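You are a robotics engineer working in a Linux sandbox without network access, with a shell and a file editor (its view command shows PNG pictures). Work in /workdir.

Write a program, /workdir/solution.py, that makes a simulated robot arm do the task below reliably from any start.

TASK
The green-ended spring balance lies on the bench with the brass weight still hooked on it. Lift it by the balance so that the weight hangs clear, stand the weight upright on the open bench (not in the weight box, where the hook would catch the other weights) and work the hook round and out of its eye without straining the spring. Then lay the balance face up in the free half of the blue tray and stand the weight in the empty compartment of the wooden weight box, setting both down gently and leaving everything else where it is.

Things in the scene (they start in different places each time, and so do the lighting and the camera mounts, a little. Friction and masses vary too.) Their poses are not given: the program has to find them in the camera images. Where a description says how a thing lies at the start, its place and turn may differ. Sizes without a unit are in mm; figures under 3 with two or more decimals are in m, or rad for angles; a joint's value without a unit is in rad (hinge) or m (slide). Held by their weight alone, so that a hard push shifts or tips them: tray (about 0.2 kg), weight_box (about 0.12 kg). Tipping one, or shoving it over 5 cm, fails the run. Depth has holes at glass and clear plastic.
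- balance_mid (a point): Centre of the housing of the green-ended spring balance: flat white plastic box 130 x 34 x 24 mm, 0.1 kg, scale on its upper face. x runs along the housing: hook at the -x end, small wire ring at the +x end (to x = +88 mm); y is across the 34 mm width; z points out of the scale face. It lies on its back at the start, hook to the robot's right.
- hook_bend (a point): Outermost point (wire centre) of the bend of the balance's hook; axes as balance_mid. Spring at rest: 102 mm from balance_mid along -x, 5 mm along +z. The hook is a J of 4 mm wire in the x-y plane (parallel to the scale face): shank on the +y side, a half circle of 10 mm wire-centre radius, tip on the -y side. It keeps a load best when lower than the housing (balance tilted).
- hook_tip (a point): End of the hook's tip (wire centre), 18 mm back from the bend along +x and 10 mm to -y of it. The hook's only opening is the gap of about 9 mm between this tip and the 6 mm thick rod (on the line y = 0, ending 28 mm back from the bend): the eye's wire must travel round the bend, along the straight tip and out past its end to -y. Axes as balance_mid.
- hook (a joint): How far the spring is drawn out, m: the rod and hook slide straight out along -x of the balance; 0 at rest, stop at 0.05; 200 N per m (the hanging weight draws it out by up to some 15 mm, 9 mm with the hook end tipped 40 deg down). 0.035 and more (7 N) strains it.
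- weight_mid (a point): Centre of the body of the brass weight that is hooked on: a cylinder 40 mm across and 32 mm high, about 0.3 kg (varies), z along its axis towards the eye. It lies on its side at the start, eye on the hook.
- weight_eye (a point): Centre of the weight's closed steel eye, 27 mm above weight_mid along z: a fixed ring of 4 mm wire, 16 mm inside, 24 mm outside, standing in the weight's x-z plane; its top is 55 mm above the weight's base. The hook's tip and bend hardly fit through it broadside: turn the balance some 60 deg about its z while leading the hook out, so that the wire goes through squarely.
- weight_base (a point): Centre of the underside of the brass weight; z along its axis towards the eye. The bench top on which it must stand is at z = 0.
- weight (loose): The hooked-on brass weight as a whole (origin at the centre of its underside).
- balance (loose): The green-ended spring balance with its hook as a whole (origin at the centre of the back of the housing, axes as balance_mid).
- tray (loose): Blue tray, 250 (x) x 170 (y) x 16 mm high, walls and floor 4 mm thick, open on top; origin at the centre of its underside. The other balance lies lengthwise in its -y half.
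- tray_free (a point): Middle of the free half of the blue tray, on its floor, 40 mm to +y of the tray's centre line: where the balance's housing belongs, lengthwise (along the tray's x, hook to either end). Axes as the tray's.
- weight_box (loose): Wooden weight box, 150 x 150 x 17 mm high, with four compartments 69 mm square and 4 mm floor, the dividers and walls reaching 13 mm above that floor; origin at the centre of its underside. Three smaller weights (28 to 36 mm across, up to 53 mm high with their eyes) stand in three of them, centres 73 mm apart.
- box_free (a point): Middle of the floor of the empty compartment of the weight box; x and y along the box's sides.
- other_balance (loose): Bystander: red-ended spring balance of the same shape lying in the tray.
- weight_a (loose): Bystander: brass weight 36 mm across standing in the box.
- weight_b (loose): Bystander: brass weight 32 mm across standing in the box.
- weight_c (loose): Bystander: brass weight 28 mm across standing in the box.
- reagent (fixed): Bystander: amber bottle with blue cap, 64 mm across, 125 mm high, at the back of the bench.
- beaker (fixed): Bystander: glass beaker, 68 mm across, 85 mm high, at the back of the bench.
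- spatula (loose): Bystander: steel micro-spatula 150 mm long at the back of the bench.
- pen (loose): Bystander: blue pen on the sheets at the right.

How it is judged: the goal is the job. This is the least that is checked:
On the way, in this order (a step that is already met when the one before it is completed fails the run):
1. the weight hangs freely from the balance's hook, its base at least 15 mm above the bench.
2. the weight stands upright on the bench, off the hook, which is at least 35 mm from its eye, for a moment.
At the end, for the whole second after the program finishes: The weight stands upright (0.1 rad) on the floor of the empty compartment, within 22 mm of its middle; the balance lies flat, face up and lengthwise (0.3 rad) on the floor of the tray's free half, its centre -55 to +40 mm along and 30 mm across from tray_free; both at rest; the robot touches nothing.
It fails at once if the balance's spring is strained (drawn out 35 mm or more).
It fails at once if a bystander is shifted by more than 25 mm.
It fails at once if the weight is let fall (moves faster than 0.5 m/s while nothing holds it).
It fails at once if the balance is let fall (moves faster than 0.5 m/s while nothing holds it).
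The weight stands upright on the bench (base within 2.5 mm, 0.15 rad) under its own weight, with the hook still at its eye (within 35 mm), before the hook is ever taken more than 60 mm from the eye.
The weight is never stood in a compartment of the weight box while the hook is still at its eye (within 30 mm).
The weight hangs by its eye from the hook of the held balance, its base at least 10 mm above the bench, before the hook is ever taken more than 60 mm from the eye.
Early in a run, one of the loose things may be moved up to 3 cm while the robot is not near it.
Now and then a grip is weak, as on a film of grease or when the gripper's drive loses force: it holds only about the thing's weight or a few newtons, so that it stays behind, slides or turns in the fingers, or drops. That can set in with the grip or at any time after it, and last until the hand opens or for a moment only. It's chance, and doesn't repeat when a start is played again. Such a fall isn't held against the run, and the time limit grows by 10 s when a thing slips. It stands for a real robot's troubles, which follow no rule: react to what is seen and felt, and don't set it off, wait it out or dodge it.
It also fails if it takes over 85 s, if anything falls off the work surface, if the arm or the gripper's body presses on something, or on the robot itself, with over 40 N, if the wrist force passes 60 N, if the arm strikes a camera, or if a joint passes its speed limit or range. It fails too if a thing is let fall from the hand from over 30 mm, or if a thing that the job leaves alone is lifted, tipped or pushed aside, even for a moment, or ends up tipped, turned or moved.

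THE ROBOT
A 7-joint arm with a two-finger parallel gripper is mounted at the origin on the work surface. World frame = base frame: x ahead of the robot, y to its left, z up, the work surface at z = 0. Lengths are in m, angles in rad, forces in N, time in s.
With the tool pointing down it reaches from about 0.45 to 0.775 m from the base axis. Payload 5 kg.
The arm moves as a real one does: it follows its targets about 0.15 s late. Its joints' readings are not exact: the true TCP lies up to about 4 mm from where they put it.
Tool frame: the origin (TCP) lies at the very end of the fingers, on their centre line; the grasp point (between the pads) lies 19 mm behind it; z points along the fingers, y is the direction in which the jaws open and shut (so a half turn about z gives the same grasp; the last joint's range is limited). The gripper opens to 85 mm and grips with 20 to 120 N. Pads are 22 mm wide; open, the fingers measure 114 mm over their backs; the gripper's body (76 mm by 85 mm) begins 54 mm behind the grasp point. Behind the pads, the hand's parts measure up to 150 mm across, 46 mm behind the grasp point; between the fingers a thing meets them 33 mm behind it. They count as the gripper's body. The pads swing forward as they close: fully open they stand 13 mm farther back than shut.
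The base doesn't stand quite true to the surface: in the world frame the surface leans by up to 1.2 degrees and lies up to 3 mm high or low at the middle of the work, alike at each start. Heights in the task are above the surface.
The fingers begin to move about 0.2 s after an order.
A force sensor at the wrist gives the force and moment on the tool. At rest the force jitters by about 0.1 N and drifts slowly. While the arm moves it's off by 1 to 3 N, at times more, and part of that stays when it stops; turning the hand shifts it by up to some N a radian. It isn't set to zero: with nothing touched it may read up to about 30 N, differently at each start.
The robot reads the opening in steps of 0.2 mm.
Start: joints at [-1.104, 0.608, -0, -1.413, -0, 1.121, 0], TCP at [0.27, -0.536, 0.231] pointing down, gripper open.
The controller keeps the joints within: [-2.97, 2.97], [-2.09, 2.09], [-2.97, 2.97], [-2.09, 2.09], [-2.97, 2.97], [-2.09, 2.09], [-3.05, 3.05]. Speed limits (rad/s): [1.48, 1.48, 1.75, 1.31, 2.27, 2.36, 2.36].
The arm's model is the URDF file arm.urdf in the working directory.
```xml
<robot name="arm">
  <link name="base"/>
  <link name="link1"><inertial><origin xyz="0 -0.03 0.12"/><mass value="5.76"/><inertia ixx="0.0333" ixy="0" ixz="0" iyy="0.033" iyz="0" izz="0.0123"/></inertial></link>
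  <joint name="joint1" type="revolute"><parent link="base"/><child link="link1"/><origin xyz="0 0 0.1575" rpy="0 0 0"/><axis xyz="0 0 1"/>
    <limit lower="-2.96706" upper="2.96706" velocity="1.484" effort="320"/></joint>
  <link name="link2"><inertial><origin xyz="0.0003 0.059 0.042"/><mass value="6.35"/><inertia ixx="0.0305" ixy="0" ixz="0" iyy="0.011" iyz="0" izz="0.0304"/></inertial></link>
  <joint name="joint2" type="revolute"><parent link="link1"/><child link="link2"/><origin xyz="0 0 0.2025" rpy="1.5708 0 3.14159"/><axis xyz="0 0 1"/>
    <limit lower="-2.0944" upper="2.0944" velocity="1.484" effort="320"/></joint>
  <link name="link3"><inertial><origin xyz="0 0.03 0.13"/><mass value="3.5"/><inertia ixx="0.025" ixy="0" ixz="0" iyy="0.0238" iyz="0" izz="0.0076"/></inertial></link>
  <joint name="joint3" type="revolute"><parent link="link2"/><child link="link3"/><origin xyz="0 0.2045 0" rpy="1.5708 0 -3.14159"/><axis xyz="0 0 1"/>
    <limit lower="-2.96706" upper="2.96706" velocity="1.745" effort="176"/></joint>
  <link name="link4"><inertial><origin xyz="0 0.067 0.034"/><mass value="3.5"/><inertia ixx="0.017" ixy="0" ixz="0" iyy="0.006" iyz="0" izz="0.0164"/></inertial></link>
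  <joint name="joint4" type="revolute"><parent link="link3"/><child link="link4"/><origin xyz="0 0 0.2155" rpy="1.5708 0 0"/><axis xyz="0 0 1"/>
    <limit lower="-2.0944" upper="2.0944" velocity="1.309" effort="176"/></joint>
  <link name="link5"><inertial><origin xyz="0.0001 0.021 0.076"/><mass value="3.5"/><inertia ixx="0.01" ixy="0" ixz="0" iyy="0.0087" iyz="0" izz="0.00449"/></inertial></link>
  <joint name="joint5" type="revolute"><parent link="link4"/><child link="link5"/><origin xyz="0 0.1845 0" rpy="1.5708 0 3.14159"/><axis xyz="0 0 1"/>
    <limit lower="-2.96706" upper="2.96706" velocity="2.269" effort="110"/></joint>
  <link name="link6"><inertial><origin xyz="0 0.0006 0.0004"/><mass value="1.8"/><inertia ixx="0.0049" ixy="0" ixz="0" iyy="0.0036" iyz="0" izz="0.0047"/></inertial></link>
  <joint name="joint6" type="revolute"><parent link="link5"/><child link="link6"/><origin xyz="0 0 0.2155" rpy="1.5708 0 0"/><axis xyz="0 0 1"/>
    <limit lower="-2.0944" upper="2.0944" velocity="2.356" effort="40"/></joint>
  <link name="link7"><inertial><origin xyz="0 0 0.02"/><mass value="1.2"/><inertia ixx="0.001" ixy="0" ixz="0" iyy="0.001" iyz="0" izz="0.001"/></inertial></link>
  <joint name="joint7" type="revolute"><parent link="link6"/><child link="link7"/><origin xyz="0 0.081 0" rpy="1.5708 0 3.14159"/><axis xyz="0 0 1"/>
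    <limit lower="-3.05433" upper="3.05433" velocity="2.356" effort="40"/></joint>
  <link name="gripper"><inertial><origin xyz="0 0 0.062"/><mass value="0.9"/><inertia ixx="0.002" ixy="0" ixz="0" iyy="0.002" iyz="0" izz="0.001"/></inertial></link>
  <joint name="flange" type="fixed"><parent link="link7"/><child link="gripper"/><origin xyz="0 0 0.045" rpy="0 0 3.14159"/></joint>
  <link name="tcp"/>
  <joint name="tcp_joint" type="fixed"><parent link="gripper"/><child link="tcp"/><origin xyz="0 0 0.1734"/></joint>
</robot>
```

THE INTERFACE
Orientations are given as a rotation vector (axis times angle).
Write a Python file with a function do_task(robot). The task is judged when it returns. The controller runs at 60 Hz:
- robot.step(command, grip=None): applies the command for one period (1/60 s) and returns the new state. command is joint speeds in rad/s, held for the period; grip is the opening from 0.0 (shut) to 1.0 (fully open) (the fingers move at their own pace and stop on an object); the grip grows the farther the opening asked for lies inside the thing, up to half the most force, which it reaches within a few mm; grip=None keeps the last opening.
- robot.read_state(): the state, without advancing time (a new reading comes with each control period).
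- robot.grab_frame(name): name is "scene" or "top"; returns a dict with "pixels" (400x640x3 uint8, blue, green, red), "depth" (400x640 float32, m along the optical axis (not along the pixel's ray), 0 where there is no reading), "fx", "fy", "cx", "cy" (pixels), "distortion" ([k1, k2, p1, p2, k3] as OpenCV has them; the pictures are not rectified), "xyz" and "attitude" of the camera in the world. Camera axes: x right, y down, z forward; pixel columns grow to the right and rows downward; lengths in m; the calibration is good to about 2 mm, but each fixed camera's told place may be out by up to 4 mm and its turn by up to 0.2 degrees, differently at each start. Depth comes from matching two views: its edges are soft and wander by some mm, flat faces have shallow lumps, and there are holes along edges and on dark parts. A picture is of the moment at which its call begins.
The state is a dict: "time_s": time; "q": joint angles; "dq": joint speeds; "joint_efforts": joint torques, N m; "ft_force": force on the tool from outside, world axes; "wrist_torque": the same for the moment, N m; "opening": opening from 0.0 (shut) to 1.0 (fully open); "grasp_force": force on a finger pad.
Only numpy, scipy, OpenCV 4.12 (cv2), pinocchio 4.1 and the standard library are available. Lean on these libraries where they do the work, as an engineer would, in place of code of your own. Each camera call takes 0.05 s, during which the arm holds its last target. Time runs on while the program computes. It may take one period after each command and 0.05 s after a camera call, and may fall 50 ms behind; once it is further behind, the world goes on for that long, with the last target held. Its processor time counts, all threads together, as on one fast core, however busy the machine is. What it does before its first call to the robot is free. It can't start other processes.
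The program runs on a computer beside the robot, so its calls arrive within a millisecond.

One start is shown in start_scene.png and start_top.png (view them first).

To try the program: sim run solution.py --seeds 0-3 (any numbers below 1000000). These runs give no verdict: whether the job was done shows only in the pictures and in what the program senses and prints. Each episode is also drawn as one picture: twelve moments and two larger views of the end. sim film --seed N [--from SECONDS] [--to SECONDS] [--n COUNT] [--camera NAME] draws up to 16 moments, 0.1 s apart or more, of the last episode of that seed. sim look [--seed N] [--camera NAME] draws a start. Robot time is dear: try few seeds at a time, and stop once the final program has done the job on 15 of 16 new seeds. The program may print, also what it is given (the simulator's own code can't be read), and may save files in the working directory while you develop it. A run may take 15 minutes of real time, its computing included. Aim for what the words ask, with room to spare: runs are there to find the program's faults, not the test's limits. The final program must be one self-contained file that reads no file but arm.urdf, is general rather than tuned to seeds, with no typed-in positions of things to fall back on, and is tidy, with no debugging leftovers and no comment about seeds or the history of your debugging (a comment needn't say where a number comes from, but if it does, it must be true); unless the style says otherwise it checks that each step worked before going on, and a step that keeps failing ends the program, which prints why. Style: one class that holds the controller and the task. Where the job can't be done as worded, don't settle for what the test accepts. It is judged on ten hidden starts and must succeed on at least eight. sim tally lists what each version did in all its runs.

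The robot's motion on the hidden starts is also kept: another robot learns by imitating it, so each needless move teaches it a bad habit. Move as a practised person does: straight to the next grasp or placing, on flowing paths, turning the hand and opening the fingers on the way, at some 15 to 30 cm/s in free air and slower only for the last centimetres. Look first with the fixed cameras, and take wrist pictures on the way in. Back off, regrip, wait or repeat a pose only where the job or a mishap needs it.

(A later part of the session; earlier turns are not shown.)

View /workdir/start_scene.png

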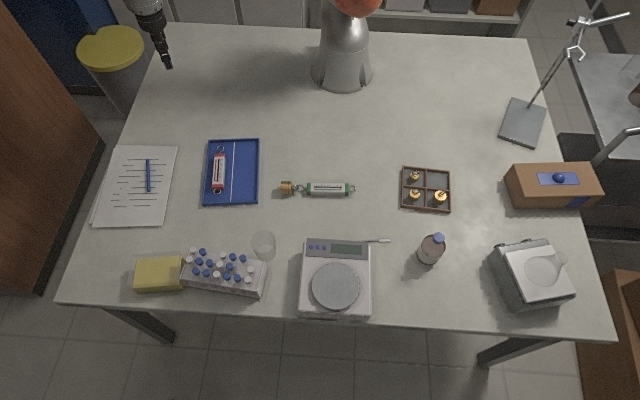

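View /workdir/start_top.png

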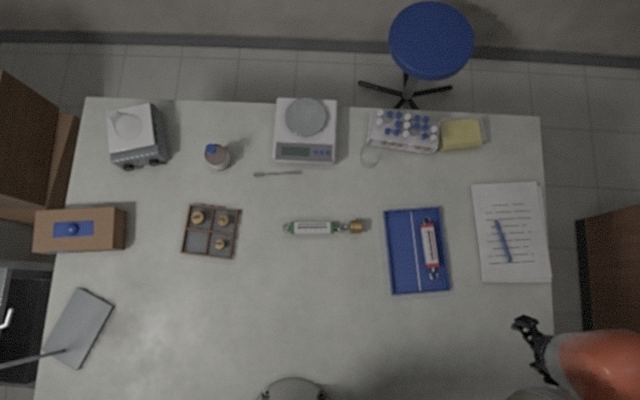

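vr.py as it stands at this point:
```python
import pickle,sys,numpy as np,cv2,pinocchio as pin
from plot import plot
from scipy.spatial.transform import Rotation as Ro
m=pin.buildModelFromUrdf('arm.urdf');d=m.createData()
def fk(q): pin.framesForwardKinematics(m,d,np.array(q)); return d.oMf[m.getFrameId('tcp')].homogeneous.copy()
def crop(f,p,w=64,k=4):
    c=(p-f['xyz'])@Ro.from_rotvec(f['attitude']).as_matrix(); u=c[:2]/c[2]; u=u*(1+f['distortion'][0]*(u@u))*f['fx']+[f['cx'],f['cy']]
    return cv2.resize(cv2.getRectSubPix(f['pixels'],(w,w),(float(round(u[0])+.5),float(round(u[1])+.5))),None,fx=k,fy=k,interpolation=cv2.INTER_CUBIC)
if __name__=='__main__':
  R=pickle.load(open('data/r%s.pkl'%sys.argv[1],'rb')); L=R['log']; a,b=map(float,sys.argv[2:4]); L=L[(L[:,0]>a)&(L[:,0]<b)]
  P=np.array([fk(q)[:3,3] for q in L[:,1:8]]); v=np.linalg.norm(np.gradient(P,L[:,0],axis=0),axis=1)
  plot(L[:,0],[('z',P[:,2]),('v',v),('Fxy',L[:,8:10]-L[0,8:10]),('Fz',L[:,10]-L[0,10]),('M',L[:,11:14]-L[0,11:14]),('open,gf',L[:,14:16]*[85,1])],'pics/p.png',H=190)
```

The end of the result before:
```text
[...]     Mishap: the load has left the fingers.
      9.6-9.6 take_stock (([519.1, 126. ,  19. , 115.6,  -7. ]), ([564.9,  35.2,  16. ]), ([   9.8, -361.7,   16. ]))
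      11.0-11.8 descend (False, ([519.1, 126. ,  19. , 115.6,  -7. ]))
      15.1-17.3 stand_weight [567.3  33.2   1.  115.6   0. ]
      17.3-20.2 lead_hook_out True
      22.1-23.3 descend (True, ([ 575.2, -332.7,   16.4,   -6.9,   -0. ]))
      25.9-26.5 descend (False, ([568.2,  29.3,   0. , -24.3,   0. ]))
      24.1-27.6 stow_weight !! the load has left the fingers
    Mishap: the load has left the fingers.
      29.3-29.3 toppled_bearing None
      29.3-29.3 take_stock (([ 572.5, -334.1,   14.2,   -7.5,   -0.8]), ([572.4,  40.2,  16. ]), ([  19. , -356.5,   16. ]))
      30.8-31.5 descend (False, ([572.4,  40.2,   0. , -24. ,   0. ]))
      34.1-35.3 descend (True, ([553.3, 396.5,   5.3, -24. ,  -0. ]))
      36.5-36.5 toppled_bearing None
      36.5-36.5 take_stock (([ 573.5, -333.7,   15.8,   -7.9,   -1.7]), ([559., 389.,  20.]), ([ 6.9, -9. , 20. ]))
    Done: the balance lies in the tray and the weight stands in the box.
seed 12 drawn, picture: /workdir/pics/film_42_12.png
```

```bash
cd /workdir; cat > ve.py <<'E'
from vr import *
r=[]
for k in sys.argv[1:]:
    R=pickle.load(open('data/r%s.pkl'%k,'rb')); f=R['end'][1]
    r.append(np.vstack([crop(f,R['cont']['box'][:3],75,3),crop(f,R['cont']['tray'][:3],112,2)[:, list(range(224))+[223]]]))
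while len(r)%8: r.append(r[0]*0)
cv2.imwrite('pics/s.png',np.vstack([np.hstack(r[i:i+8]) for i in range(0,len(r),8)]))
E
python3 ve.py 2 4 7 9 12; cat solution.py | head -c 29000
```

```bash
cd /workdir; tail -c +29001 solution.py; awk 'length>120{print NR": "length}' solution.py
```

View /workdir/pics/s.png

```text
"""Take a brass weight off a spring balance and put both away.

Everything is planned in the bench frame: the base frame, tilted onto the measured bench top.
A pose is (x, y, z, yaw, tilt); a positive tilt raises the +x end, so it tips the hook down.
"""
from collections import Counter, deque
from contextlib import suppress

import cv2
import numpy as np
import pinocchio as pin
from scipy.optimize import least_squares, minimize
from scipy.spatial.transform import Rotation

DT = 1 / 60
UP = np.array([0.0, 0.0, 1.0])
ATTEMPTS = 4

# Arm and hand.
JOINT_RANGE = np.array([2.97, 2.09, 2.97, 2.09, 2.97, 2.09, 3.05]) - 0.02
JOINT_SPEED = np.array([1.48, 1.48, 1.75, 1.31, 2.27, 2.36, 2.36]) * 0.8
FINGERS_DOWN = np.diag([1.0, -1.0, -1.0])
FULL_OPENING = 0.085
FINGER_SPEED = 0.07
FIRM_GRIP = 35.0
INNER_REACH = 0.46
TRAVEL_SPEED = 0.28
TURN_RADIUS = 0.2  # a turn of 1 rad takes as long as a move of this length
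BLEND = np.hanning(23)[1:-1] / np.hanning(23).sum()

# The balance, in its own axes from the centre of the housing.
HOUSING = np.array([0.065, 0.017, 0.012])
BALANCE_WIDTH = 2 * HOUSING[1]
CAP_X = 0.060
HOOK_BEND = np.array([-0.102, 0.0, 0.005])
HOOK_CENTRE = np.array([-0.092, 0.0, 0.005])
SPRING_RATE = 200.0
BALANCE_GRIP = np.array([-0.030, 0.0, -0.005])
BALANCE_LEAN = np.radians(15)  # the hand leans away from the hook, which keeps it in sight
HANG_TILT = np.radians(30)
HANG_HEIGHT = 0.085

# The weight, from the centre of its underside.
WEIGHT_WIDTH = 0.040
WEIGHT_MID = 0.016
WEIGHT_GRIP = 0.016
WIRE_AT_EYE_TOP = 0.049
EYE_HEIGHT = 0.043
USUAL_LOAD = 3.0
SWING_PERIOD = 0.42

# The way up: HOOK_BEND draws the lying weight in and rolls it over its rim onto its base, so
# that it leaves the bench without swinging. (mm towards the housing, mm high, degrees), m/s.
TIP_UP = [((12, 30, 16), 0.11), ((16, 43, 27), 0.10), ((2, 51, 30), 0.07), ((-16, 53, 30), 0.06),
          ((-31, 52, 30), 0.05)]

# The way out of the eye: poses of HOOK_CENTRE (mm, degrees) from the weight's base, with x
# along the balance as it set the weight down, and the speed (m/s) towards each.
LEAD_OUT = [((8.1, 0.4, 46.1, -30, 25.5), 0.18), ((6.8, 8.2, 41.8, -60, 21), 0.15),
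            ((11.2, 24.3, 44.3, -60, 21), 0.025), ((18.7, 37.0, 48.5, -60, 21), 0.05)]
LEAD_OUT_TURN = np.radians(LEAD_OUT[-1][0][3])

# Tray and box, in their own axes.
HALF_SIZE = {"tray": (0.125, 0.085), "box": (0.075, 0.075)}
FLOOR = 0.004
TRAY_SPOT = 0.036
COMPARTMENT = np.array([0.0365, 0.0365, 0.0])

# Map of the work area.
CELL = 0.004
MAP = np.dstack(np.meshgrid(np.arange(0.20, 0.88, CELL), np.arange(-0.60, 0.60, CELL), indexing="ij"))
WORK_AREA = (MAP[..., 0] < 0.72) & (abs(MAP[..., 1]) < 0.50)


def heading(yaw):
    return np.array([np.cos(yaw), np.sin(yaw), 0.0])


def wrap(angle, period=2 * np.pi):
    return (angle + period / 2) % period - period / 2


def attitude(yaw, tilt=0.0):
    return pin.rpy.rpyToMatrix(0.0, -tilt, yaw)


def place(pose, points):
    """Bench coordinates of points given in the axes of a pose."""
    return np.asarray(points) @ attitude(*pose[3:]).T + pose[:3]


def level(point, height, yaw, tilt=0.0):
    return np.array([point[0], point[1], height, yaw, tilt])


def raised(pose, height):
    return pose + np.r_[height * UP, 0.0, 0.0]


def outline(*half_sizes):
    """Points along the sides of centred rectangles."""
    t = np.linspace(-1, 1, 30)[:, None]
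    sides = np.vstack([t * [1, 0, 0] + [0, 1, 0], t * [0, 1, 0] + [1, 0, 0]])
    return np.vstack([np.vstack([sides, -sides]) * [x, y, 0] for x, y in half_sizes])


# How each container shows: colour, its full strength, height, and points on and off its walls.
PATTERNS = {
    "tray": ("blue", 0.12, 0.008, outline((0.121, 0.081)), outline((0.130, 0.090))),
    "box": ("wood", 0.16, 0.008, outline((0.073, 0.073), (0.073, 0.0), (0.0, 0.073)),
            outline((0.084, 0.084), (0.062, 0.062))),
}


class BalanceTask:
    """Controller, perception and task. A step that goes wrong raises RuntimeError."""

    def __init__(self, robot):
        cv2.setNumThreads(1)
        self.model = pin.buildModelFromUrdf("arm.urdf")
        self.data = self.model.createData()
        self.tcp = self.model.getFrameId("tcp")
        self.robot = robot
        self.state = robot.read_state()
        self.q = np.array(self.state["q"])
        self.history = deque([self.state], maxlen=60)
        self.opening = FULL_OPENING
        self.cameras = {}
        self.bench = self.calibrate()
        self.plan = deque([self.hand_pose(self.q)] * len(BLEND), maxlen=len(BLEND))
        self.steer()
        self.balance = self.weight = self.eye_bearing = self.room = None
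        self.containers = {}
        self.first_strength = {}
        self.held_width = None
        self.grip = None  # TCP in the held balance's axes, and the hand's lean to the balance
        self.hooked = True
        self.has_stood = self.balance_stowed = self.weight_stowed = False

    # ------------------------------------------------------------------ motion

    def hand_pose(self, q):
        pin.framesForwardKinematics(self.model, self.data, np.asarray(q))
        hand = self.bench.actInv(self.data.oMf[self.tcp])
        _, pitch, yaw = pin.rpy.matrixToRpy(hand.rotation @ FINGERS_DOWN)
        return np.r_[hand.translation, yaw, -pitch]

    def joints_for(self, pose):
        """Inverse kinematics with joint 3 held; at a joint's limit the hand's attitude gives way."""
        goal = self.bench * pin.SE3(attitude(*pose[3:]) @ FINGERS_DOWN, pose[:3])
        weights = np.array([1, 1, 1, 0.05, 0.05, 0.05])
        free = np.arange(7) != 2
        q = self.q.copy()
        for _ in range(3):
            pin.framesForwardKinematics(self.model, self.data, q)
            error = weights * pin.log6(self.data.oMf[self.tcp].actInv(goal)).vector
            jac = weights[:, None] * pin.computeFrameJacobian(self.model, self.data, q, self.tcp, pin.LOCAL)[:, free]
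            q[free] += np.linalg.solve(jac.T @ jac + 1e-7 * np.eye(free.sum()), jac.T @ error)
            free &= abs(q) < JOINT_RANGE
            q = np.clip(q, -JOINT_RANGE, JOINT_RANGE)
        return q

    def steer(self, tcp=np.zeros(3), lean=0.0):
        """Let poses refer to a carried frame, in which the TCP lies at `tcp`."""
        self.carried = np.asarray(tcp), lean

    def steer_balance(self, point=np.zeros(3)):
        self.steer(self.grip[0] - point, self.grip[1])

    def carried_pose(self, hand=None):
        """Pose of the carried frame for a pose of the hand, by default the last one planned."""
        hand = self.plan[-1] if hand is None else hand
        tcp, lean = self.carried
        angles = hand[3], hand[4] + lean
        return np.r_[hand[:3] - attitude(*angles) @ tcp, angles]

    def measured_pose(self, samples=1):
        q = np.mean([state["q"] for state in list(self.history)[-samples:]], axis=0)
        return self.carried_pose(self.hand_pose(q))

    def step(self, hand):
        """Run one period. Planned poses pass through a smoothing window, so moves flow together."""
        self.plan.append(hand)
        speed = (self.joints_for(BLEND @ np.array(self.plan)) - self.q) / DT
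        speed /= max(1.0, np.max(abs(speed) / JOINT_SPEED))
        self.q = self.q + speed * DT
        self.state = self.robot.step(speed, self.opening / FULL_OPENING)
        self.history.append(self.state)
        if self.held_width and self.finger_gap() < self.held_width - 0.006:
            self.held_width = None
            raise RuntimeError("the load has left the fingers")

    def move(self, goal, speed, until=None):
        """Head for a pose without stopping there. True if `until` cut the move short."""
        start = self.carried_pose()
        tcp, lean = self.carried
        length = max(np.linalg.norm((goal - start)[:3]), TURN_RADIUS * np.linalg.norm((goal - start)[3:]))
        nearest = min(INNER_REACH, np.hypot(*start[:2]), np.hypot(*goal[:2]))
        for pose in np.linspace(start, goal, max(1, round(length / speed / DT)) + 1)[1:]:
            if length > 0.1:
                pose[:2] *= max(1.0, nearest / np.hypot(*pose[:2]))
            self.step(np.r_[place(pose, tcp), pose[3], pose[4] - lean])
            if until and until():
                return True
        return False

    def hold(self, seconds, until=None):
        for _ in range(round(seconds / DT)):
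            self.step(self.plan[-1])
            if until and until():
                return True
        return False

    def halt(self):
        """Stop where the arm was just before a touch, not where its target has got to."""
        self.plan.extend([self.hand_pose(self.history[-4]["q"])] * len(BLEND))
        self.step(self.plan[-1])

    def lift_force(self, samples, skip=0):
        """Mean upward force on the hand over the last samples, leaving out the newest `skip`."""
        states = list(self.history)[::-1][skip:skip + samples]
        return np.mean([state["ft_force"][2] for state in states])

    def descend(self, legs, force):
        """Follow legs of (pose, speed) downwards; stop and return True on a touch."""
        def touched():
            return self.lift_force(1) - self.lift_force(12, skip=8) > force

        if any(self.move(pose, speed, touched) for pose, speed in legs) or self.hold(0.35, touched):
            self.halt()
            return True
        return False

    def set_down(self, name, rest, doubt):
        """Lower the load until it touches, which may be up to `doubt` from its pose of rest."""
        self.move(raised(rest, doubt + 0.010), 0.11)
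        legs = [(doubt + 0.003, 0.04), (0.003, 0.02), (-0.003, 0.008), (-0.003 - doubt, 0.015)]
        if not self.descend([(raised(rest, height), speed) for height, speed in legs], force=4.0):
            print(f"The {name} met no firm support; it may be sliding in the fingers.")

    def finger_gap(self):
        return self.state["opening"] * FULL_OPENING

    def set_fingers(self, opening):
        """Move the fingers gently. The pads swing forward as they close, so give way if they press."""
        free, closing = self.lift_force(1), opening < self.opening
        steps = max(1, round(abs(opening - self.opening) / FINGER_SPEED / DT))
        for self.opening in np.r_[np.linspace(self.opening, opening, steps + 1)[1:], np.full(24 if closing else 12, opening)]:
            if self.lift_force(1) - free > 25:
                self.plan.extend([raised(self.plan[-1], 0.001)] * len(BLEND))
            self.step(self.plan[-1])
            if self.opening == opening and closing and self.state["grasp_force"] > FIRM_GRIP:
                break

    def close_on(self, name, width):
        self.set_fingers(width - 0.009)
        if self.state["grasp_force"] < FIRM_GRIP or abs(self.finger_gap() - width) > 0.005:
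            raise RuntimeError(f"the fingers have no firm hold of the {name}")
        self.held_width = width

    def release(self, clear_height):
        """Open the fingers a little and draw them straight up."""
        self.held_width = self.grip = None
        self.opening = self.finger_gap()
        if self.opening < 0.05:
            self.set_fingers(self.opening + 0.012)
        self.steer()
        hand = self.carried_pose()
        self.move(raised(hand, 0.02), 0.10)
        self.move(raised(hand, max(clear_height - hand[2], 0.03)), 0.22)

    # -------------------------------------------------------------- perception

    def calibrate(self):
        """Fit the bench top in each camera, refer the camera to it and return the bench frame."""
        def frame_of(plane):
            return pin.SE3(Rotation.from_rotvec([plane[1], -plane[0], 0]).as_matrix(), plane[2] * UP)

        planes = []
        for name in ("top", "scene"):
            frame = self.robot.grab_frame(name)
            matrix = np.array([[frame["fx"], 0, frame["cx"]], [0, frame["fy"], frame["cy"]], [0, 0, 1]])
            distortion = np.array(frame["distortion"])
            rows, cols = np.indices(frame["depth"].shape, np.float32)
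            flat = cv2.undistortPoints(np.dstack([cols, rows]).reshape(-1, 1, 2), matrix, distortion)
            rays = np.dstack([flat.reshape(*rows.shape, 2), np.ones_like(rows)])
            mount = pin.SE3(Rotation.from_rotvec(frame["attitude"]).as_matrix(), np.array(frame["xyz"]))
            points = (rays * frame["depth"][..., None])[::2, ::2].reshape(-1, 3)
            points = points @ mount.rotation.T + mount.translation
            points = points[(abs(points - [0.5, 0, 0]) < [0.25, 0.5, 0.025]).all(axis=1)]
            for _ in range(5):
                terms = np.c_[points[:, :2], np.ones(len(points))]
                plane = np.linalg.lstsq(terms, points[:, 2], rcond=None)[0]
                error = points[:, 2] - terms @ plane
                points = points[abs(error) < 2.2 * error.std()]
            planes.append(plane)
            mount = frame_of(plane).actInv(mount)
            self.cameras[name] = dict(name=name, matrix=matrix, distortion=distortion, axes=mount.rotation.copy(),
                                      origin=mount.translation.copy(),
                                      rays=(rays @ mount.rotation.T).astype(np.float32))
        return frame_of(np.average(planes, axis=0, weights=[2, 1]))

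    def view(self, name):
        """Take a picture and split it into colour strengths relative to the grey of the bench."""
        frame = self.robot.grab_frame(name)
        colour = frame["pixels"].astype(np.float32)
        colour /= np.median(colour[130:270:4, 160:480:4].reshape(-1, 3), axis=0)
        b, g, r = cv2.split(colour)
        total = b + g + r + 0.15
        camera, depth = self.cameras[name], frame["depth"]
        height = np.where(depth > 0, camera["origin"][2] + camera["rays"][..., 2] * depth, 0)
        green = g - r - 0.3 * np.maximum(b - r, 0)
        brass = np.minimum(g, r) - b - 0.5 * np.maximum(0.7 * r + 0.3 * b - g, 0)
        return dict(camera, depth=depth, light=total,
                    green=cv2.GaussianBlur(green / total, (3, 3), 0),
                    brass=(height < 0.11) * brass / total,
                    wood=(height < 0.05) * (2 * r - g - b) / total,
                    blue=(height < 0.05) * (b - np.maximum(g, r)) / total)

    def views(self):
        return [self.view(name) for name in self.cameras]

    @staticmethod
    def sample(view, channel, points):
        """Values of a channel where the points (a list or a grid) appear in the picture."""
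        local = (points - view["origin"]) @ view["axes"]
        flat = local[..., :2] / local[..., 2:]
        r2 = (flat ** 2).sum(axis=-1, keepdims=True)
        k1, k2 = view["distortion"][:2]
        pixels = flat * (1 + r2 * (k1 + k2 * r2)) * view["matrix"].diagonal()[:2] + view["matrix"][:2, 2]
        grid = pixels.astype(np.float32).reshape(-1, *pixels.shape[-2:])
        method = cv2.INTER_NEAREST if channel == "depth" else cv2.INTER_LINEAR
        return cv2.remap(view[channel], grid, None, method).reshape(points.shape[:-1])

    def map_of(self, view, channel, height, grid=MAP):
        return self.sample(view, channel, np.dstack([grid, np.full(grid.shape[:2], height)]))

    @staticmethod
    def cloud(view):
        seen = view["depth"] > 0
        return view["rays"][seen] * view["depth"][seen][:, None] + view["origin"]

    def fit_container(self, view, name, known):
        """Match a container's walls in one view. Returns its pose and the match's strength."""
        channel, full, height, on, off = PATTERNS[name]
        points = np.vstack([on, off])
        signs = np.r_[np.full(len(on), 1 / len(on)), np.full(len(off), -1 / len(off))]
        image = cv2.GaussianBlur(np.clip(self.map_of(view, channel, height), 0, full), (3, 3), 0)
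        radius = int(np.linalg.norm(points, axis=1).max() / CELL) + 1
        allowed = WORK_AREA if known is None else np.linalg.norm(MAP - known[:2], axis=2) < 0.05
        yaws = np.arange(-np.pi / 2, np.pi / 2, 0.09) if known is None else known[3] + np.array([-0.1, 0, 0.1])
        candidates = []
        for yaw in yaws:
            kernel = np.zeros((2 * radius + 1,) * 2, np.float32)
            cells = np.round((points @ attitude(yaw).T)[:, :2] / CELL).astype(int) + radius
            np.add.at(kernel, tuple(cells.T), signs)
            score = cv2.filter2D(image, -1, kernel, borderType=cv2.BORDER_CONSTANT)[allowed]
            candidates.append((score.max(), *MAP[allowed][score.argmax()], yaw))
        scale = np.array([0.001, 0.001, 0.01])
        start = np.array(max(candidates)[1:]) / scale

        def misfit(p):
            x, y, yaw = p * scale
            return -signs @ np.clip(self.sample(view, channel, place(level((x, y), height, yaw), points)), 0, full)

        fit = minimize(misfit, start, method="Nelder-Mead",
                       options=dict(initial_simplex=np.vstack([start, start + 3 * np.eye(3)]), xatol=0.3))
        x, y, yaw = fit.x * scale
        return level((x, y), 0.0, yaw), -fit.fun / full

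    def find_container(self, views, name):
        """Update the pose of tray or box from the views that show enough of it."""
        known = self.containers.get(name)
        fits = []
        for view in views:
            pose, strength = self.fit_container(view, name, known)
            if strength < max(0.15, 0.65 * self.first_strength.setdefault((view["name"], name), strength)):
                continue
            if known is None:
                known = self.turn_to_free_part(view, name, pose)
            pose[3] = known[3] + wrap(pose[3] - known[3], np.pi / 2)
            fits.append((strength, pose))
        if known is None:
            raise RuntimeError(f"the {name} is not to be seen")
        if fits:
            best = max(fits, key=lambda fit: fit[0])[1]
            known = np.mean([pose for _, pose in fits if np.linalg.norm((pose - best)[:2]) < 0.015], axis=0)
        self.containers[name] = known

    def turn_to_free_part(self, view, name, pose):
        """Of a container's symmetric poses, the one with its free part towards +y (the box's: +x +y)."""
        if name == "tray":
            turns, patch = np.arange(2) * np.pi, outline((0.05, 0.005)) + [0, 0.04, 0.025]
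        else:
            turns, patch = np.arange(4) * np.pi / 2, outline((0.005, 0.005), (0.012, 0.012)) + COMPARTMENT + 0.025 * UP
        poses = [level(pose, 0.0, wrap(pose[3] + turn)) for turn in turns]
        return min(poses, key=lambda turned: self.sample(view, "brass", place(turned, patch)).mean())

    @staticmethod
    def green_caps(view):
        """Green patches that could be ends of the balance, each as (ray, position by depth, strength)."""
        green = view["green"]
        caps = []
        for row, col in np.argwhere((green > 0.016) & (green == cv2.dilate(green, np.ones((9, 9))))):
            window = np.s_[max(row - 10, 0):row + 11, max(col - 10, 0):col + 11]
            strength = green[row, col]
            weights = np.clip(green[window], 0, 0.06) - min(0.55 * strength, 0.035)
            _, labels = cv2.connectedComponents((weights > 0).astype(np.uint8))
            inside = labels == labels[min(row, 10), min(col, 10)]
            depth = view["depth"][window][inside]
            if depth.any():
                ray = np.average(view["rays"][window][inside], axis=0, weights=weights[inside])
                point = view["origin"] + ray * np.median(depth[depth > 0])
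                if 0.25 < point[0] < 0.75 and abs(point[1]) < 0.56 and -0.02 < point[2] < 0.25:
                    caps.append((ray / np.linalg.norm(ray), point, strength))
        return caps

    @staticmethod
    def cap_offset(view, pose, end, ray):
        """Offset, across the ray, of the middle of the faces that an end cap (-1 or +1) shows."""
        normals = np.array([[0, 0, 1], [0, 1, 0], [0, -1, 0], [end, 0, 0]])
        half = np.array([HOUSING[0] - CAP_X, *HOUSING[1:]])
        shown = np.maximum(-normals @ attitude(*pose[3:]).T @ ray, 0) / (abs(normals) @ half) + 1e-6
        middle = place(pose, np.average(normals * half, axis=0, weights=shown) + [end * CAP_X, 0, 0]) - view["origin"]
        return middle - ray * (middle @ ray)

    def see_balance(self, view, hook_towards, flat):
        """Pose of the balance lying loose, from its two ends and the height of its face, or None."""
        caps = self.green_caps(view)
        pairs = [(a, b) for a in caps for b in caps if (b[1] - a[1]) @ hook_towards < 0]
        scores = [min(a[2], b[2]) * np.exp(-((np.linalg.norm(a[1] - b[1]) - 2 * CAP_X) / 0.016) ** 2) for a, b in pairs]
        if max(scores, default=0) < 0.01:
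            return None
        hook_end, ring_end = pairs[np.argmax(scores)]
        along = ring_end[1] - hook_end[1]
        pose = level((hook_end[1] + ring_end[1]) / 2, HOUSING[2], np.arctan2(along[1], along[0]))

        def fit_on_plan(pose):
            def offsets(p):
                trial = level(p, pose[2], p[2], pose[4])
                return np.r_[self.cap_offset(view, trial, -1, hook_end[0]), self.cap_offset(view, trial, 1, ring_end[0])]
            p = least_squares(offsets, pose[[0, 1, 3]], method="lm", xtol=1e-4).x
            return level(p, pose[2], p[2], pose[4])

        pose = fit_on_plan(pose)
        if flat:
            return pose
        points = self.cloud(view)
        points = (points[abs(points[:, 1] - pose[1]) < 0.07] - pose[:3] * [1, 1, 0]) @ attitude(pose[3])
        face = points[(abs(points - [0, 0, 0.045]) < [0.052, 0.009, 0.033]).all(axis=1)]
        if len(face) > 40:
            slope, height = np.polyfit(face[:, 0], face[:, 2], 1)
            if height > 2 * HOUSING[2] + 0.003:
                pose[2], pose[4] = height - HOUSING[2], np.arctan(slope)
                pose = fit_on_plan(pose)
        return pose

    def find_balance(self, views):
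        """Update the pose of the loose balance. Returns its pose in each view."""
        first = self.balance is None
        hook_towards = np.array([0.0, -1.0, 0.0]) if first else -heading(self.balance[3])
        poses = [self.see_balance(view, hook_towards, flat=first) for view in views]
        if all(pose is None for pose in poses):
            raise RuntimeError("the balance is not to be seen")
        seen = np.array([pose for pose in poses if pose is not None])
        seen[:, 3] = seen[0, 3] + wrap(seen[:, 3] - seen[0, 3])
        self.balance = seen.mean(axis=0) if np.linalg.norm((seen[0] - seen[-1])[:2]) < 0.02 else seen[-1]
        return poses

    def see_weight(self, view, near, radius):
        """Centre of the brass body within a radius of a point, taken to be at its height, or None."""
        steps = np.arange(-radius - 0.03, radius + 0.03, 0.002)
        offsets = np.dstack(np.meshgrid(steps, steps, indexing="ij"))
        grid = offsets + near[:2]
        brass = self.map_of(view, "brass", near[2], grid)
        brass[self.clearance_from("box", grid) < 0.008] = 0
        smooth = cv2.blur(brass, (13, 13)) * (np.linalg.norm(offsets, axis=2) < radius)
        peak = np.unravel_index(smooth.argmax(), smooth.shape)
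        if smooth[peak] < 0.03:
            return None
        body = (brass > 0.5 * smooth[peak]) & (np.linalg.norm(offsets - offsets[peak], axis=2) < 0.036)
        hull = cv2.moments(cv2.convexHull((offsets[body] * 1000).astype(np.float32)))
        if hull["m00"] < 900:
            return None
        return near + np.array([hull["m10"], hull["m01"], 0]) / hull["m00"] / 1000

    def find_weight(self, views, radius):
        """Update the weight's place if it is seen within a radius of its last one."""
        near = np.r_[self.weight[:2], WEIGHT_MID]
        seen = [point for point in (self.see_weight(view, near, radius) for view in views) if point is not None]
        if seen:
            # Where the views disagree, trust the last: the arm hides less from the scene camera.
            self.weight = np.mean([point for point in seen if np.linalg.norm(point - seen[-1]) < 0.008], axis=0)
        return bool(seen)

    def find_weight_in_box(self, view):
        """Update the weight's place if its top shows in the free compartment; by depth, as wood is like brass."""
        points = self.cloud(view)
        points = points[abs(points[:, 2] - 0.044) < 0.015]
        points = points[np.linalg.norm((points - place(self.containers["box"], COMPARTMENT))[:, :2], axis=1) < 0.045]
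        if len(points) < 35:
            return False
        self.weight = np.r_[np.median(points[:, :2], axis=0), FLOOR + WEIGHT_MID]
        return True

    def toppled_scores(self, view, centre, bearings):
        """How much better than a standing weight the view fits one lying with its eye at each bearing."""
        steps = np.linspace(-0.04, 0.04, 81)
        brass = self.map_of(view, "brass", centre[2], np.dstack(np.meshgrid(steps, steps)) + centre[:2])
        brass = np.clip(brass, 0, np.median(brass[28:53, 28:53]))
        sight = centre - view["origin"]
        rims = np.array([WEIGHT_WIDTH / 2 * heading(angle) + z * UP for angle in bearings for z in (-WEIGHT_MID, WEIGHT_MID)])

        def match(turn):
            points = np.vstack([rims, 0.025 * UP]) @ turn.T
            pixels = np.round(((points[:, :2] - points[:, 2:] * sight[:2] / sight[2]) * 1000 + 36) * 16).astype(np.int32)
            body, eye = np.zeros((2, 73, 73), np.float32)
            cv2.fillConvexPoly(body, cv2.convexHull(pixels[:-1]), 1.0, shift=4)
            if turn[:, 2] @ sight < 0:
                cv2.circle(eye, pixels[-1].tolist(), 8 * 16, 0.4, -1, shift=4)
            return cv2.matchTemplate(brass, cv2.GaussianBlur(body * (1 - eye), (0, 0), 3), cv2.TM_CCOEFF_NORMED).max()

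        shape = np.array([match(attitude(bearing, -np.pi / 2)) for bearing in bearings]) - match(np.eye(3))
        light = np.log(view["light"])
        detail = abs(cv2.GaussianBlur(light, (0, 0), 0.6) - cv2.GaussianBlur(light, (0, 0), 1.3))
        beside = self.sample(dict(view, detail=cv2.GaussianBlur(detail, (0, 0), 0.8)), "detail",
                             centre + 0.034 * np.array([heading(bearing) for bearing in bearings]))
        return shape + np.minimum(beside / 0.03, 1) * (0.04 if view["name"] == "top" else 0.015)

    def toppled_bearing(self, views):
        """Bearing of the eye if both cameras show the weight lying on the open bench, else None."""
        centres = [self.see_weight(view, np.r_[self.weight[:2], 0.018], 0.03) for view in views]
        if self.clearance(self.weight, "tray", "box") < 0.02 or any(centre is None for centre in centres):
            return None
        bearings = np.radians(np.arange(0, 360, 10))
        scores = sum(self.toppled_scores(view, centre, bearings) for view, centre in zip(views, centres))
        return bearings[scores.argmax()] if scores.max() > 0.07 else None

    def map_obstacles(self, view):
        """Distance from each map cell to the nearest tall thing; glass shows as a hole in the depth."""
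        points = self.cloud(view)
        cells = np.round((points[:, :2] - MAP[0, 0]) / CELL).astype(int)
        keep = ((cells >= 0) & (cells < MAP.shape[:2])).all(axis=1) & (points[:, 2] < 0.15)
        heights = np.zeros(MAP.shape[:2], np.float32)
        np.maximum.at(heights, tuple(cells[keep].T), points[keep, 2])
        heights = cv2.medianBlur(heights, 3)
        glass = cv2.erode((self.map_of(view, "depth", 0.04) == 0).astype(np.uint8), np.ones((4, 4)))
        heights[glass > 0] = 0.1
        heights[np.linalg.norm(MAP - self.weight[:2], axis=2) < 0.04] = 0
        self.room = CELL * cv2.distanceTransform((heights < 0.045).astype(np.uint8), cv2.DIST_L2, 5)

    def clearance(self, points, *containers):
        """Distance in plan from points to the tall things and to the named containers."""
        cells = np.round((points[..., :2] - MAP[0, 0]) / CELL).astype(int)
        cells = np.clip(cells, 0, np.array(MAP.shape[:2]) - 1)
        tall = self.room[cells[..., 0], cells[..., 1]]
        return np.min([tall, *(self.clearance_from(name, points) for name in containers)], axis=0)

    def clearance_from(self, name, points):
        pose = self.containers[name]
        outside = abs((points[..., :2] - pose[:2]) @ attitude(pose[3])[:2, :2]) - HALF_SIZE[name]
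        return np.linalg.norm(np.maximum(outside, 0), axis=-1)

    def survey(self):
        """Find everything, and shift the cameras so that they agree on where the balance lies."""
        views = self.views()
        for camera, pose in zip(self.cameras.values(), self.find_balance(views)):
            if pose is not None and np.linalg.norm((pose - self.balance)[:2]) < 0.01:
                camera["origin"][:2] += (self.balance - pose)[:2]
        self.find_container(views, "tray")
        self.find_container(views, "box")
        self.weight = place(self.balance, HOOK_BEND - [0.03, 0, 0])
        self.map_obstacles(views[0])
        if not self.find_weight(views, 0.05):
            raise RuntimeError("no weight is to be seen at the hook")

    def take
```

```text
_stock(self):
        """Look at everything again with the hand empty, and note what is left to do."""
        views = self.views()
        self.find_container(views, "tray")
        self.find_container(views, "box")
        self.find_balance(views)
        if not (self.find_weight_in_box(views[-1]) or self.find_weight(views, 0.04) or self.find_weight(views, 0.30)):
            raise RuntimeError("the weight is not to be seen")
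        tray, box = self.containers["tray"], self.containers["box"]
        self.hooked = np.linalg.norm((place(self.balance, HOOK_BEND) - self.weight)[:2]) < 0.045
        if not (self.hooked or self.has_stood):
            raise RuntimeError("the weight came off the hook before it was stood on the bench")
        offset = (self.balance[:3] - place(tray, [0, TRAY_SPOT, FLOOR + HOUSING[2]])) @ attitude(tray[3])
        self.balance_stowed = ((abs(offset) < [0.025, 0.018, 0.006]).all() and abs(self.balance[4]) < 0.08
                               and abs(wrap(self.balance[3] - tray[3], np.pi)) < 0.2)
        offset = (self.weight - place(box, COMPARTMENT)) @ attitude(box[3])
        self.weight_stowed = (abs(offset[:2]) < 0.015).all()
        self.eye_bearing = None if self.hooked else self.toppled_bearing(views)

    def cap_in_hand(self, view, pose, end, reach):
        """The strongest green patch within reach of one end of the held balance, or None."""
        expected = place(pose, [end * CAP_X, 0, 0])
        near = [cap for cap in self.green_caps(view) if np.linalg.norm(cap[1] - expected) < reach]
        return max(near, key=lambda cap: cap[2], default=None)

    def align_cameras_to_hand(self, view):
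        """The jaws have centred the balance, which shows the cameras' error across it."""
        self.steer_balance()
        pose = self.measured_pose()
        cap = self.cap_in_hand(view, pose, -1, 0.02)
        if cap is not None:
            across = heading(pose[3] + np.pi / 2)
            shift = across * (self.cap_offset(view, pose, -1, cap[0]) @ across) / (1 - (cap[0] @ across) ** 2)
            for camera in self.cameras.values():
                camera["origin"] += shift

    def balance_has_slipped(self, view):
        """Check the balance's seat in the fingers; if that has changed, take over the new one."""
        self.steer_balance()
        pose = self.measured_pose()
        tcp, lean = self.grip
        end = 1
        cap = self.cap_in_hand(view, pose, end, 0.08)
        if cap is None:
            end = -1
            cap = self.cap_in_hand(view, pose, end, 0.04)
        if cap is None:
            return True
        ray, point, _ = cap
        pads = place(pose, tcp * [1, 0, 0])

        def shifted(change):
            angles = pose[3], pose[4] + change[3]
            return np.r_[pads + attitude(*angles) @ (change[:3] - [tcp[0], 0, 0]), angles]

        def misfit(change):
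            trial = shifted(change)
            depth_error = (place(trial, [end * CAP_X, 0, 0.008]) - point) @ ray
            return np.r_[self.cap_offset(view, trial, end, ray) / 0.003, depth_error / 0.007,
                         change / [0.01, 0.004, 0.003, 0.3]]

        # The jaws allow no shift along y: that part of the fit only soaks up the camera's error.
        seat = shifted(least_squares(misfit, np.zeros(4), method="lm", xtol=1e-3).x * [1, 0, 1, 1])
        if np.linalg.norm(place(seat, [end * CAP_X, 0, 0]) - place(pose, [end * CAP_X, 0, 0])) < 0.012:
            return False
        self.grip = (place(pose, tcp) - seat[:3]) @ attitude(*seat[3:]), lean + seat[4] - pose[4]
        self.steer_balance()
        return True

    # -------------------------------------------------------------------- task

    def pick_up_balance(self, seat):
        """Grip the housing with the TCP at `seat`, looking once more on the way in."""
        self.steer(seat, BALANCE_LEAN)
        self.opening = 0.062 if self.clearance(self.balance, "tray", "box") > 0.03 else 0.050
        self.move(raised(self.balance, 0.085), TRAVEL_SPEED)
        seen = self.see_balance(self.view("scene"), -heading(self.balance[3]), flat=True)
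        if seen is not None and self.balance[2] == HOUSING[2] and 0.005 < np.linalg.norm((seen - self.balance)[:2]) < 0.06:
            self.balance[[0, 1, 3]] = seen[[0, 1, 3]]
        self.move(raised(self.balance, 0.035), 0.18)
        self.move(raised(self.balance, 0.012), 0.10)
        if self.descend([(raised(self.balance, 0.004), 0.05), (self.balance, 0.02)], force=6.0):
            self.move(raised(self.carried_pose(), 0.003), 0.04)
        if self.carried_pose()[2] - self.balance[2] > 0.010:
            raise RuntimeError("the fingers met something on the way to the balance")
        self.close_on("balance", BALANCE_WIDTH)
        self.grip = seat + (self.carried_pose()[2] - self.balance[2]) * UP, BALANCE_LEAN

    def put_balance_back(self):
        """Lay a badly held balance on the bench, its hook left in the eye or well away from it."""
        self.steer_balance(HOOK_BEND)
        pose = self.carried_pose()
        flat_height = HOUSING[2] + HOOK_BEND[2]
        spot = pose[:3] if self.hooked else self.weight + 0.085 * heading(pose[3] + np.pi / 2)
        height = np.clip(pose[2], flat_height + 0.003, EYE_HEIGHT if self.hooked else flat_height + 0.003)
        resting = (flat_height - height) / (HOUSING[0] - HOOK_BEND[0])
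        tilts = np.array([max(pose[4], resting + 0.12), resting + 0.12, resting - 0.15])
        tilts = np.clip(tilts, self.grip[1] - 0.85, self.grip[1] + 0.85)
        self.move(level(spot, max(pose[2], height), pose[3], tilts[0]), 0.12)
        self.descend([(level(spot, height, pose[3], tilt), speed) for tilt, speed in zip(tilts, (0.04, 0.09, 0.02))],
                     force=6.0)

    def choose_site(self, near, yaw):
        """The closest spot of open bench that leaves room to turn the balance about the weight."""
        def lack(room, wanted):
            return np.maximum(wanted - room, 0)

        sites = MAP[::2, ::2].reshape(-1, 2)
        sites = sites[(sites[:, 0] < 0.64) & (np.linalg.norm(sites - near[:2], axis=1) < 0.25)]
        shortfall = lack(self.clearance(sites, "tray", "box"), 0.075)
        for turn in (0.0, LEAD_OUT_TURN / 2, LEAD_OUT_TURN):
            along = heading(yaw + turn)[:2]
            shortfall += lack(self.clearance(sites + 0.07 * along), 0.10)
            shortfall += lack(self.clearance(sites + 0.17 * along), 0.05)
            shortfall += lack(self.clearance(sites + 0.12 * along, "tray", "box"), 0.04)
        shortfall += lack(np.linalg.norm(sites, axis=1), INNER_REACH + 0.03)
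        return np.r_[sites[np.argmin(np.linalg.norm(sites - near[:2], axis=1) + 10 * shortfall)], 0.0]

    def raise_weight(self):
        """Tip the hook down and take the weight off the bench."""
        view = self.view("scene")
        self.align_cameras_to_hand(view)
        self.find_container([view], "tray")
        self.find_container([view], "box")
        self.steer_balance(HOOK_BEND)
        start = self.carried_pose()
        self.weight = start[:3] - 0.015 * heading(start[3])
        self.find_weight([view], 0.04)
        pull = (start[:3] - self.weight) * [1, 1, 0]
        if np.linalg.norm(pull) > 0.018:
            pull /= np.linalg.norm(pull)
            for (back, height, tilt), speed in TIP_UP:
                self.move(level(start[:3] + pull * back / 1000, height / 1000, start[3], np.radians(tilt)), speed)
        else:
            self.move(level(self.weight, WIRE_AT_EYE_TOP, start[3], HANG_TILT), 0.10)
        over = self.carried_pose()
        self.move(level(over, 0.062, start[3], HANG_TILT), 0.04)
        self.move(level(over, HANG_HEIGHT, start[3], HANG_TILT), 0.10)

    def carry_weight(self):
        """Bring the hanging weight over a free spot. False if it turns out to be off the hook already.

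        Half speed for half a swing at either end keeps it from swinging.
        """
        self.steer_balance(HOOK_BEND)
        start, yaw = self.carried_pose(), self.balance[3]
        goal = level(self.choose_site(start, yaw) + 0.018 * heading(yaw), HANG_HEIGHT, yaw, HANG_TILT)
        length = max(np.linalg.norm((goal - start)[:3]), TURN_RADIUS * np.linalg.norm((goal - start)[3:]), 1e-4)
        speed = min(0.18, length / SWING_PERIOD)
        easing = (goal - start) * speed * SWING_PERIOD / 4 / length
        self.move(start + easing, speed / 2)
        self.move(goal - easing, speed)
        self.move(goal, speed / 2)
        self.hold(0.2)
        view = self.view("scene")
        if self.balance_has_slipped(view):
            raise RuntimeError("the balance slipped in the fingers")
        hanging = place(self.measured_pose(), HOOK_BEND - [0.007, 0, 0]) - (WIRE_AT_EYE_TOP - WEIGHT_MID) * UP
        if self.see_weight(view, hanging, 0.015) is not None:
            return True
        if self.has_stood and self.find_weight([view], 0.05):
            return False
        raise RuntimeError("the weight does not hang from the hook")

    def stand_weight(self):
        """Lower the weight along the spring's axis, so that the hook stays put while it unloads.

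        Returns the pose of the weight's base as the hand felt it.
        """
        self.steer_balance(HOOK_BEND)
        pose = self.carried_pose()
        axis = attitude(*pose[3:])[:, 0]
        stretch = np.sin(HANG_TILT) / SPRING_RATE
        pose[2] = WIRE_AT_EYE_TOP + USUAL_LOAD * stretch * axis[2] + 0.007
        loaded = self.lift_force(12)
        self.move(pose, 0.06)
        if not self.move(pose - np.r_[0.04 * axis, 0, 0], 0.018, lambda: self.lift_force(5) - loaded > 1.5):
            raise RuntimeError("the weight was not felt to land")
        landing, relief = self.measured_pose(5), self.lift_force(5) - loaded
        self.hold(0.3)
        view = self.view("scene")
        self.find_container([view], "tray")
        self.hold(0.15)
        load = self.lift_force(8) - loaded
        if self.balance_has_slipped(view):
            raise RuntimeError("the balance slipped in the fingers")
        base = landing[:3] - (load - relief) * stretch * axis - WIRE_AT_EYE_TOP * UP
        if not 1.5 < load < 5.0 or abs(base[2]) > 0.008:
            raise RuntimeError("the weight does not stand as it should")
        self.weight = base
        self.has_stood = True
        return np.r_[base, pose[3], 0.0]

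    def lead_hook_out(self, base):
        """Turn the hook out of the eye and raise it. False if the weight comes up with it."""
        self.steer_balance(HOOK_CENTRE)
        for waypoint, speed in LEAD_OUT:
            yaw, tilt = np.radians(waypoint[3:])
            pose = np.r_[place(base, np.array(waypoint[:3]) / 1000), base[3] + yaw, tilt]
            self.move(pose, speed)
        unloaded = self.lift_force(24)
        self.move(level(pose, 0.078, *pose[3:]), 0.10)
        onward = self.containers["tray"][:2] - pose[:2]
        self.move(level(pose[:2] + 0.035 * onward / np.linalg.norm(onward), 0.095, *pose[3:]), 0.12)
        return self.lift_force(6) - unloaded > -1.4

    def free_weight(self):
        """Hang the weight, stand it on the bench and lead the hook out of its eye."""
        if self.grip is None:
            self.pick_up_balance(BALANCE_GRIP)
            self.raise_weight()
        self.hooked = self.carry_weight() and not self.lead_hook_out(self.stand_weight())
        if self.balance_has_slipped(self.view("scene")):
            raise RuntimeError("the balance slipped in the fingers")
        if self.hooked:
            print("The hook is still in the eye.")

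    def stow_balance(self):
        if self.grip is None:
            self.pick_up_balance(BALANCE_GRIP * [0, 0, 1])
            self.move(level(self.carried_pose(), 0.07, self.balance[3]), 0.12)
        self.steer_balance()
        now, tray = self.carried_pose(), self.containers["tray"]
        yaw = tray[3] + np.pi * round((now[3] / 2 - tray[3]) / np.pi)
        spot = place(tray, [0, TRAY_SPOT, 0]) + 0.008 * heading(yaw)
        rest = level(spot, FLOOR + HOUSING[2], yaw)
        self.move(raised(rest, 0.055), TRAVEL_SPEED)
        self.move(raised(rest, 0.022), 0.11)
        slipped = self.balance_has_slipped(self.view("scene"))
        if slipped:
            rest[4] = np.clip(0.0, self.grip[1] - 0.6, self.grip[1] + 0.6)
            rest[2] += abs(HOOK_BEND[0] * np.sin(rest[4]))
        self.set_down("balance", rest, doubt=0.018 if slipped else 0.007)
        self.balance = self.carried_pose()
        views = self.views()
        self.find_container(views, "box")
        left_at = self.weight
        undisturbed = self.find_weight(views, 0.04) and np.linalg.norm((self.weight - left_at)[:2]) < 0.018
        self.release(0.075)
        self.balance_stowed = True
        if not undisturbed:
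            self.look_again()

    def right_weight(self):
        """Stand a toppled weight up, sharing the quarter turn between the two sides of the vertical."""
        azimuth = np.arctan2(self.weight[1], self.weight[0])
        yaw = azimuth + wrap(self.eye_bearing - azimuth, np.pi)
        side = -np.sign(np.cos(self.eye_bearing - yaw))
        lean = side * np.radians(55)
        self.steer(-0.004 * attitude(0.0, -lean)[:, 2], lean)
        lying = level(self.weight, WEIGHT_WIDTH / 2, yaw, side * np.pi / 2)
        self.opening = 0.070
        self.move(raised(lying, 0.07), TRAVEL_SPEED)
        self.move(raised(lying, 0.015), 0.13)
        self.descend([(raised(lying, 0.004), 0.05), (lying, 0.02)], force=6.0)
        self.close_on("weight", WEIGHT_WIDTH)
        # The hand ends up leaning sideways, where the arm can follow it, and over the freer side.
        yaw = max(azimuth + np.array([-1, 1]) * np.pi / 2,
                  key=lambda turn: self.clearance(self.weight + side * 0.1 * heading(turn), "box") - 0.03 * abs(turn - yaw))
        standing = level(self.weight, WEIGHT_MID, yaw)
        self.move(raised(lying, 0.02), 0.10)
        self.move(raised(standing, 0.028), 0.2)
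        self.set_down("weight", standing, doubt=0.010)
        self.release(0.08)
        self.look_again()

    def stow_weight(self):
        box = self.containers["box"]
        spot = place(box, COMPARTMENT)
        self.steer(WEIGHT_GRIP * UP)
        hand_yaw = self.carried_pose()[3]

        def awkwardness(yaw):
            knuckles = spot + np.outer([-0.06, 0.06], heading(yaw + np.pi / 2))
            return abs(yaw - hand_yaw) + 50 * max(0.03 - self.clearance(knuckles).min(), 0)

        # With the jaws along a diagonal of the box the fingers stay farthest from the other weights.
        yaw = min(wrap(box[3] + np.array([1, 3]) * np.pi / 4, np.pi), key=awkwardness)
        in_open = self.clearance(self.weight, "tray", "box") > 0.0
        start, rest = level(self.weight, 0.0 if in_open else FLOOR, yaw), level(spot, FLOOR, yaw)
        self.opening = 0.064 if in_open else 0.054
        self.move(raised(start, 0.070), TRAVEL_SPEED)
        if in_open:
            self.move(raised(start, 0.015), 0.13)
            self.descend([(raised(start, 0.004), 0.06), (start, 0.03)], force=6.0)
        else:
            self.move(raised(start, 0.045), 0.08)
            self.descend([(start, 0.02)], force=6.0)
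        self.close_on("weight", WEIGHT_WIDTH)

        others = place(box, COMPARTMENT * [[-1, 1, 0], [1, -1, 0], [-1, -1, 0]])
        way = np.linspace(start, rest, 50)
        height = 0.035 if np.linalg.norm(way[:, None, :2] - others[:, :2], axis=2).min() > 0.064 else 0.068
        self.move(raised(start, 0.025), 0.12)
        self.move(level(way[10], height, yaw), 0.22)
        self.move(level(rest, height, yaw), TRAVEL_SPEED)
        self.set_down("weight", rest, doubt=0.010)
        on_floor = abs(self.carried_pose()[2] - FLOOR) < 0.004
        self.weight = spot
        self.release(0.12)
        self.hold(0.3)
        self.take_stock()
        # Having felt the floor is surer than the camera's guess at how near the walls it stands.
        self.weight_stowed |= on_floor and np.linalg.norm((self.weight - spot)[:2]) < 0.03

    def look_again(self):
        """Swing the empty hand up and aside, out of the cameras' way, and take stock."""
        self.steer()
        hand = self.carried_pose()
        side = np.sign(hand[1] - self.cameras["top"]["origin"][1]) if abs(hand[1]) < 0.2 else -np.sign(hand[1])
        aside = heading(np.arctan2(hand[1], hand[0]) + 0.35 * side) * (INNER_REACH + 0.02)
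        self.move(level(aside, 0.16, hand[3]), TRAVEL_SPEED)
        self.hold(0.35)
        self.take_stock()

    def recover(self):
        """After a mishap, put down whatever is still held and see how things lie."""
        if self.grip is not None:
            if self.held_width:
                with suppress(RuntimeError):
                    self.put_balance_back()
            self.steer_balance()
            self.balance = self.measured_pose()
            if self.hooked:
                self.weight = place(self.balance, HOOK_BEND)
        elif self.balance_stowed:
            self.weight = self.measured_pose()[:3]
        self.release(0.08)
        self.look_again()

    def next_job(self):
        if self.hooked:
            return self.free_weight
        if not self.balance_stowed:
            return self.stow_balance
        if not self.weight_stowed:
            return self.stow_weight if self.eye_bearing is None else self.right_weight
        return None

    def run(self):
        self.survey()
        tries = Counter()
        while job := self.next_job():
            tries[job] += 1
            if tries[job] > ATTEMPTS:
                raise RuntimeError(f"{job.__name__} failed {ATTEMPTS} times")
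            try:
                job()
            except RuntimeError as mishap:
                print(f"Mishap: {mishap}.")
                self.recover()
        print("Done: the balance lies in the tray and the weight stands in the box.")


def do_task(robot):
    try:
        BalanceTask(robot).run()
    except RuntimeError as error:
        print(f"Stopped: {error}.")
248: 126
441: 121
512: 126
516: 121
654: 123
835: 124
```

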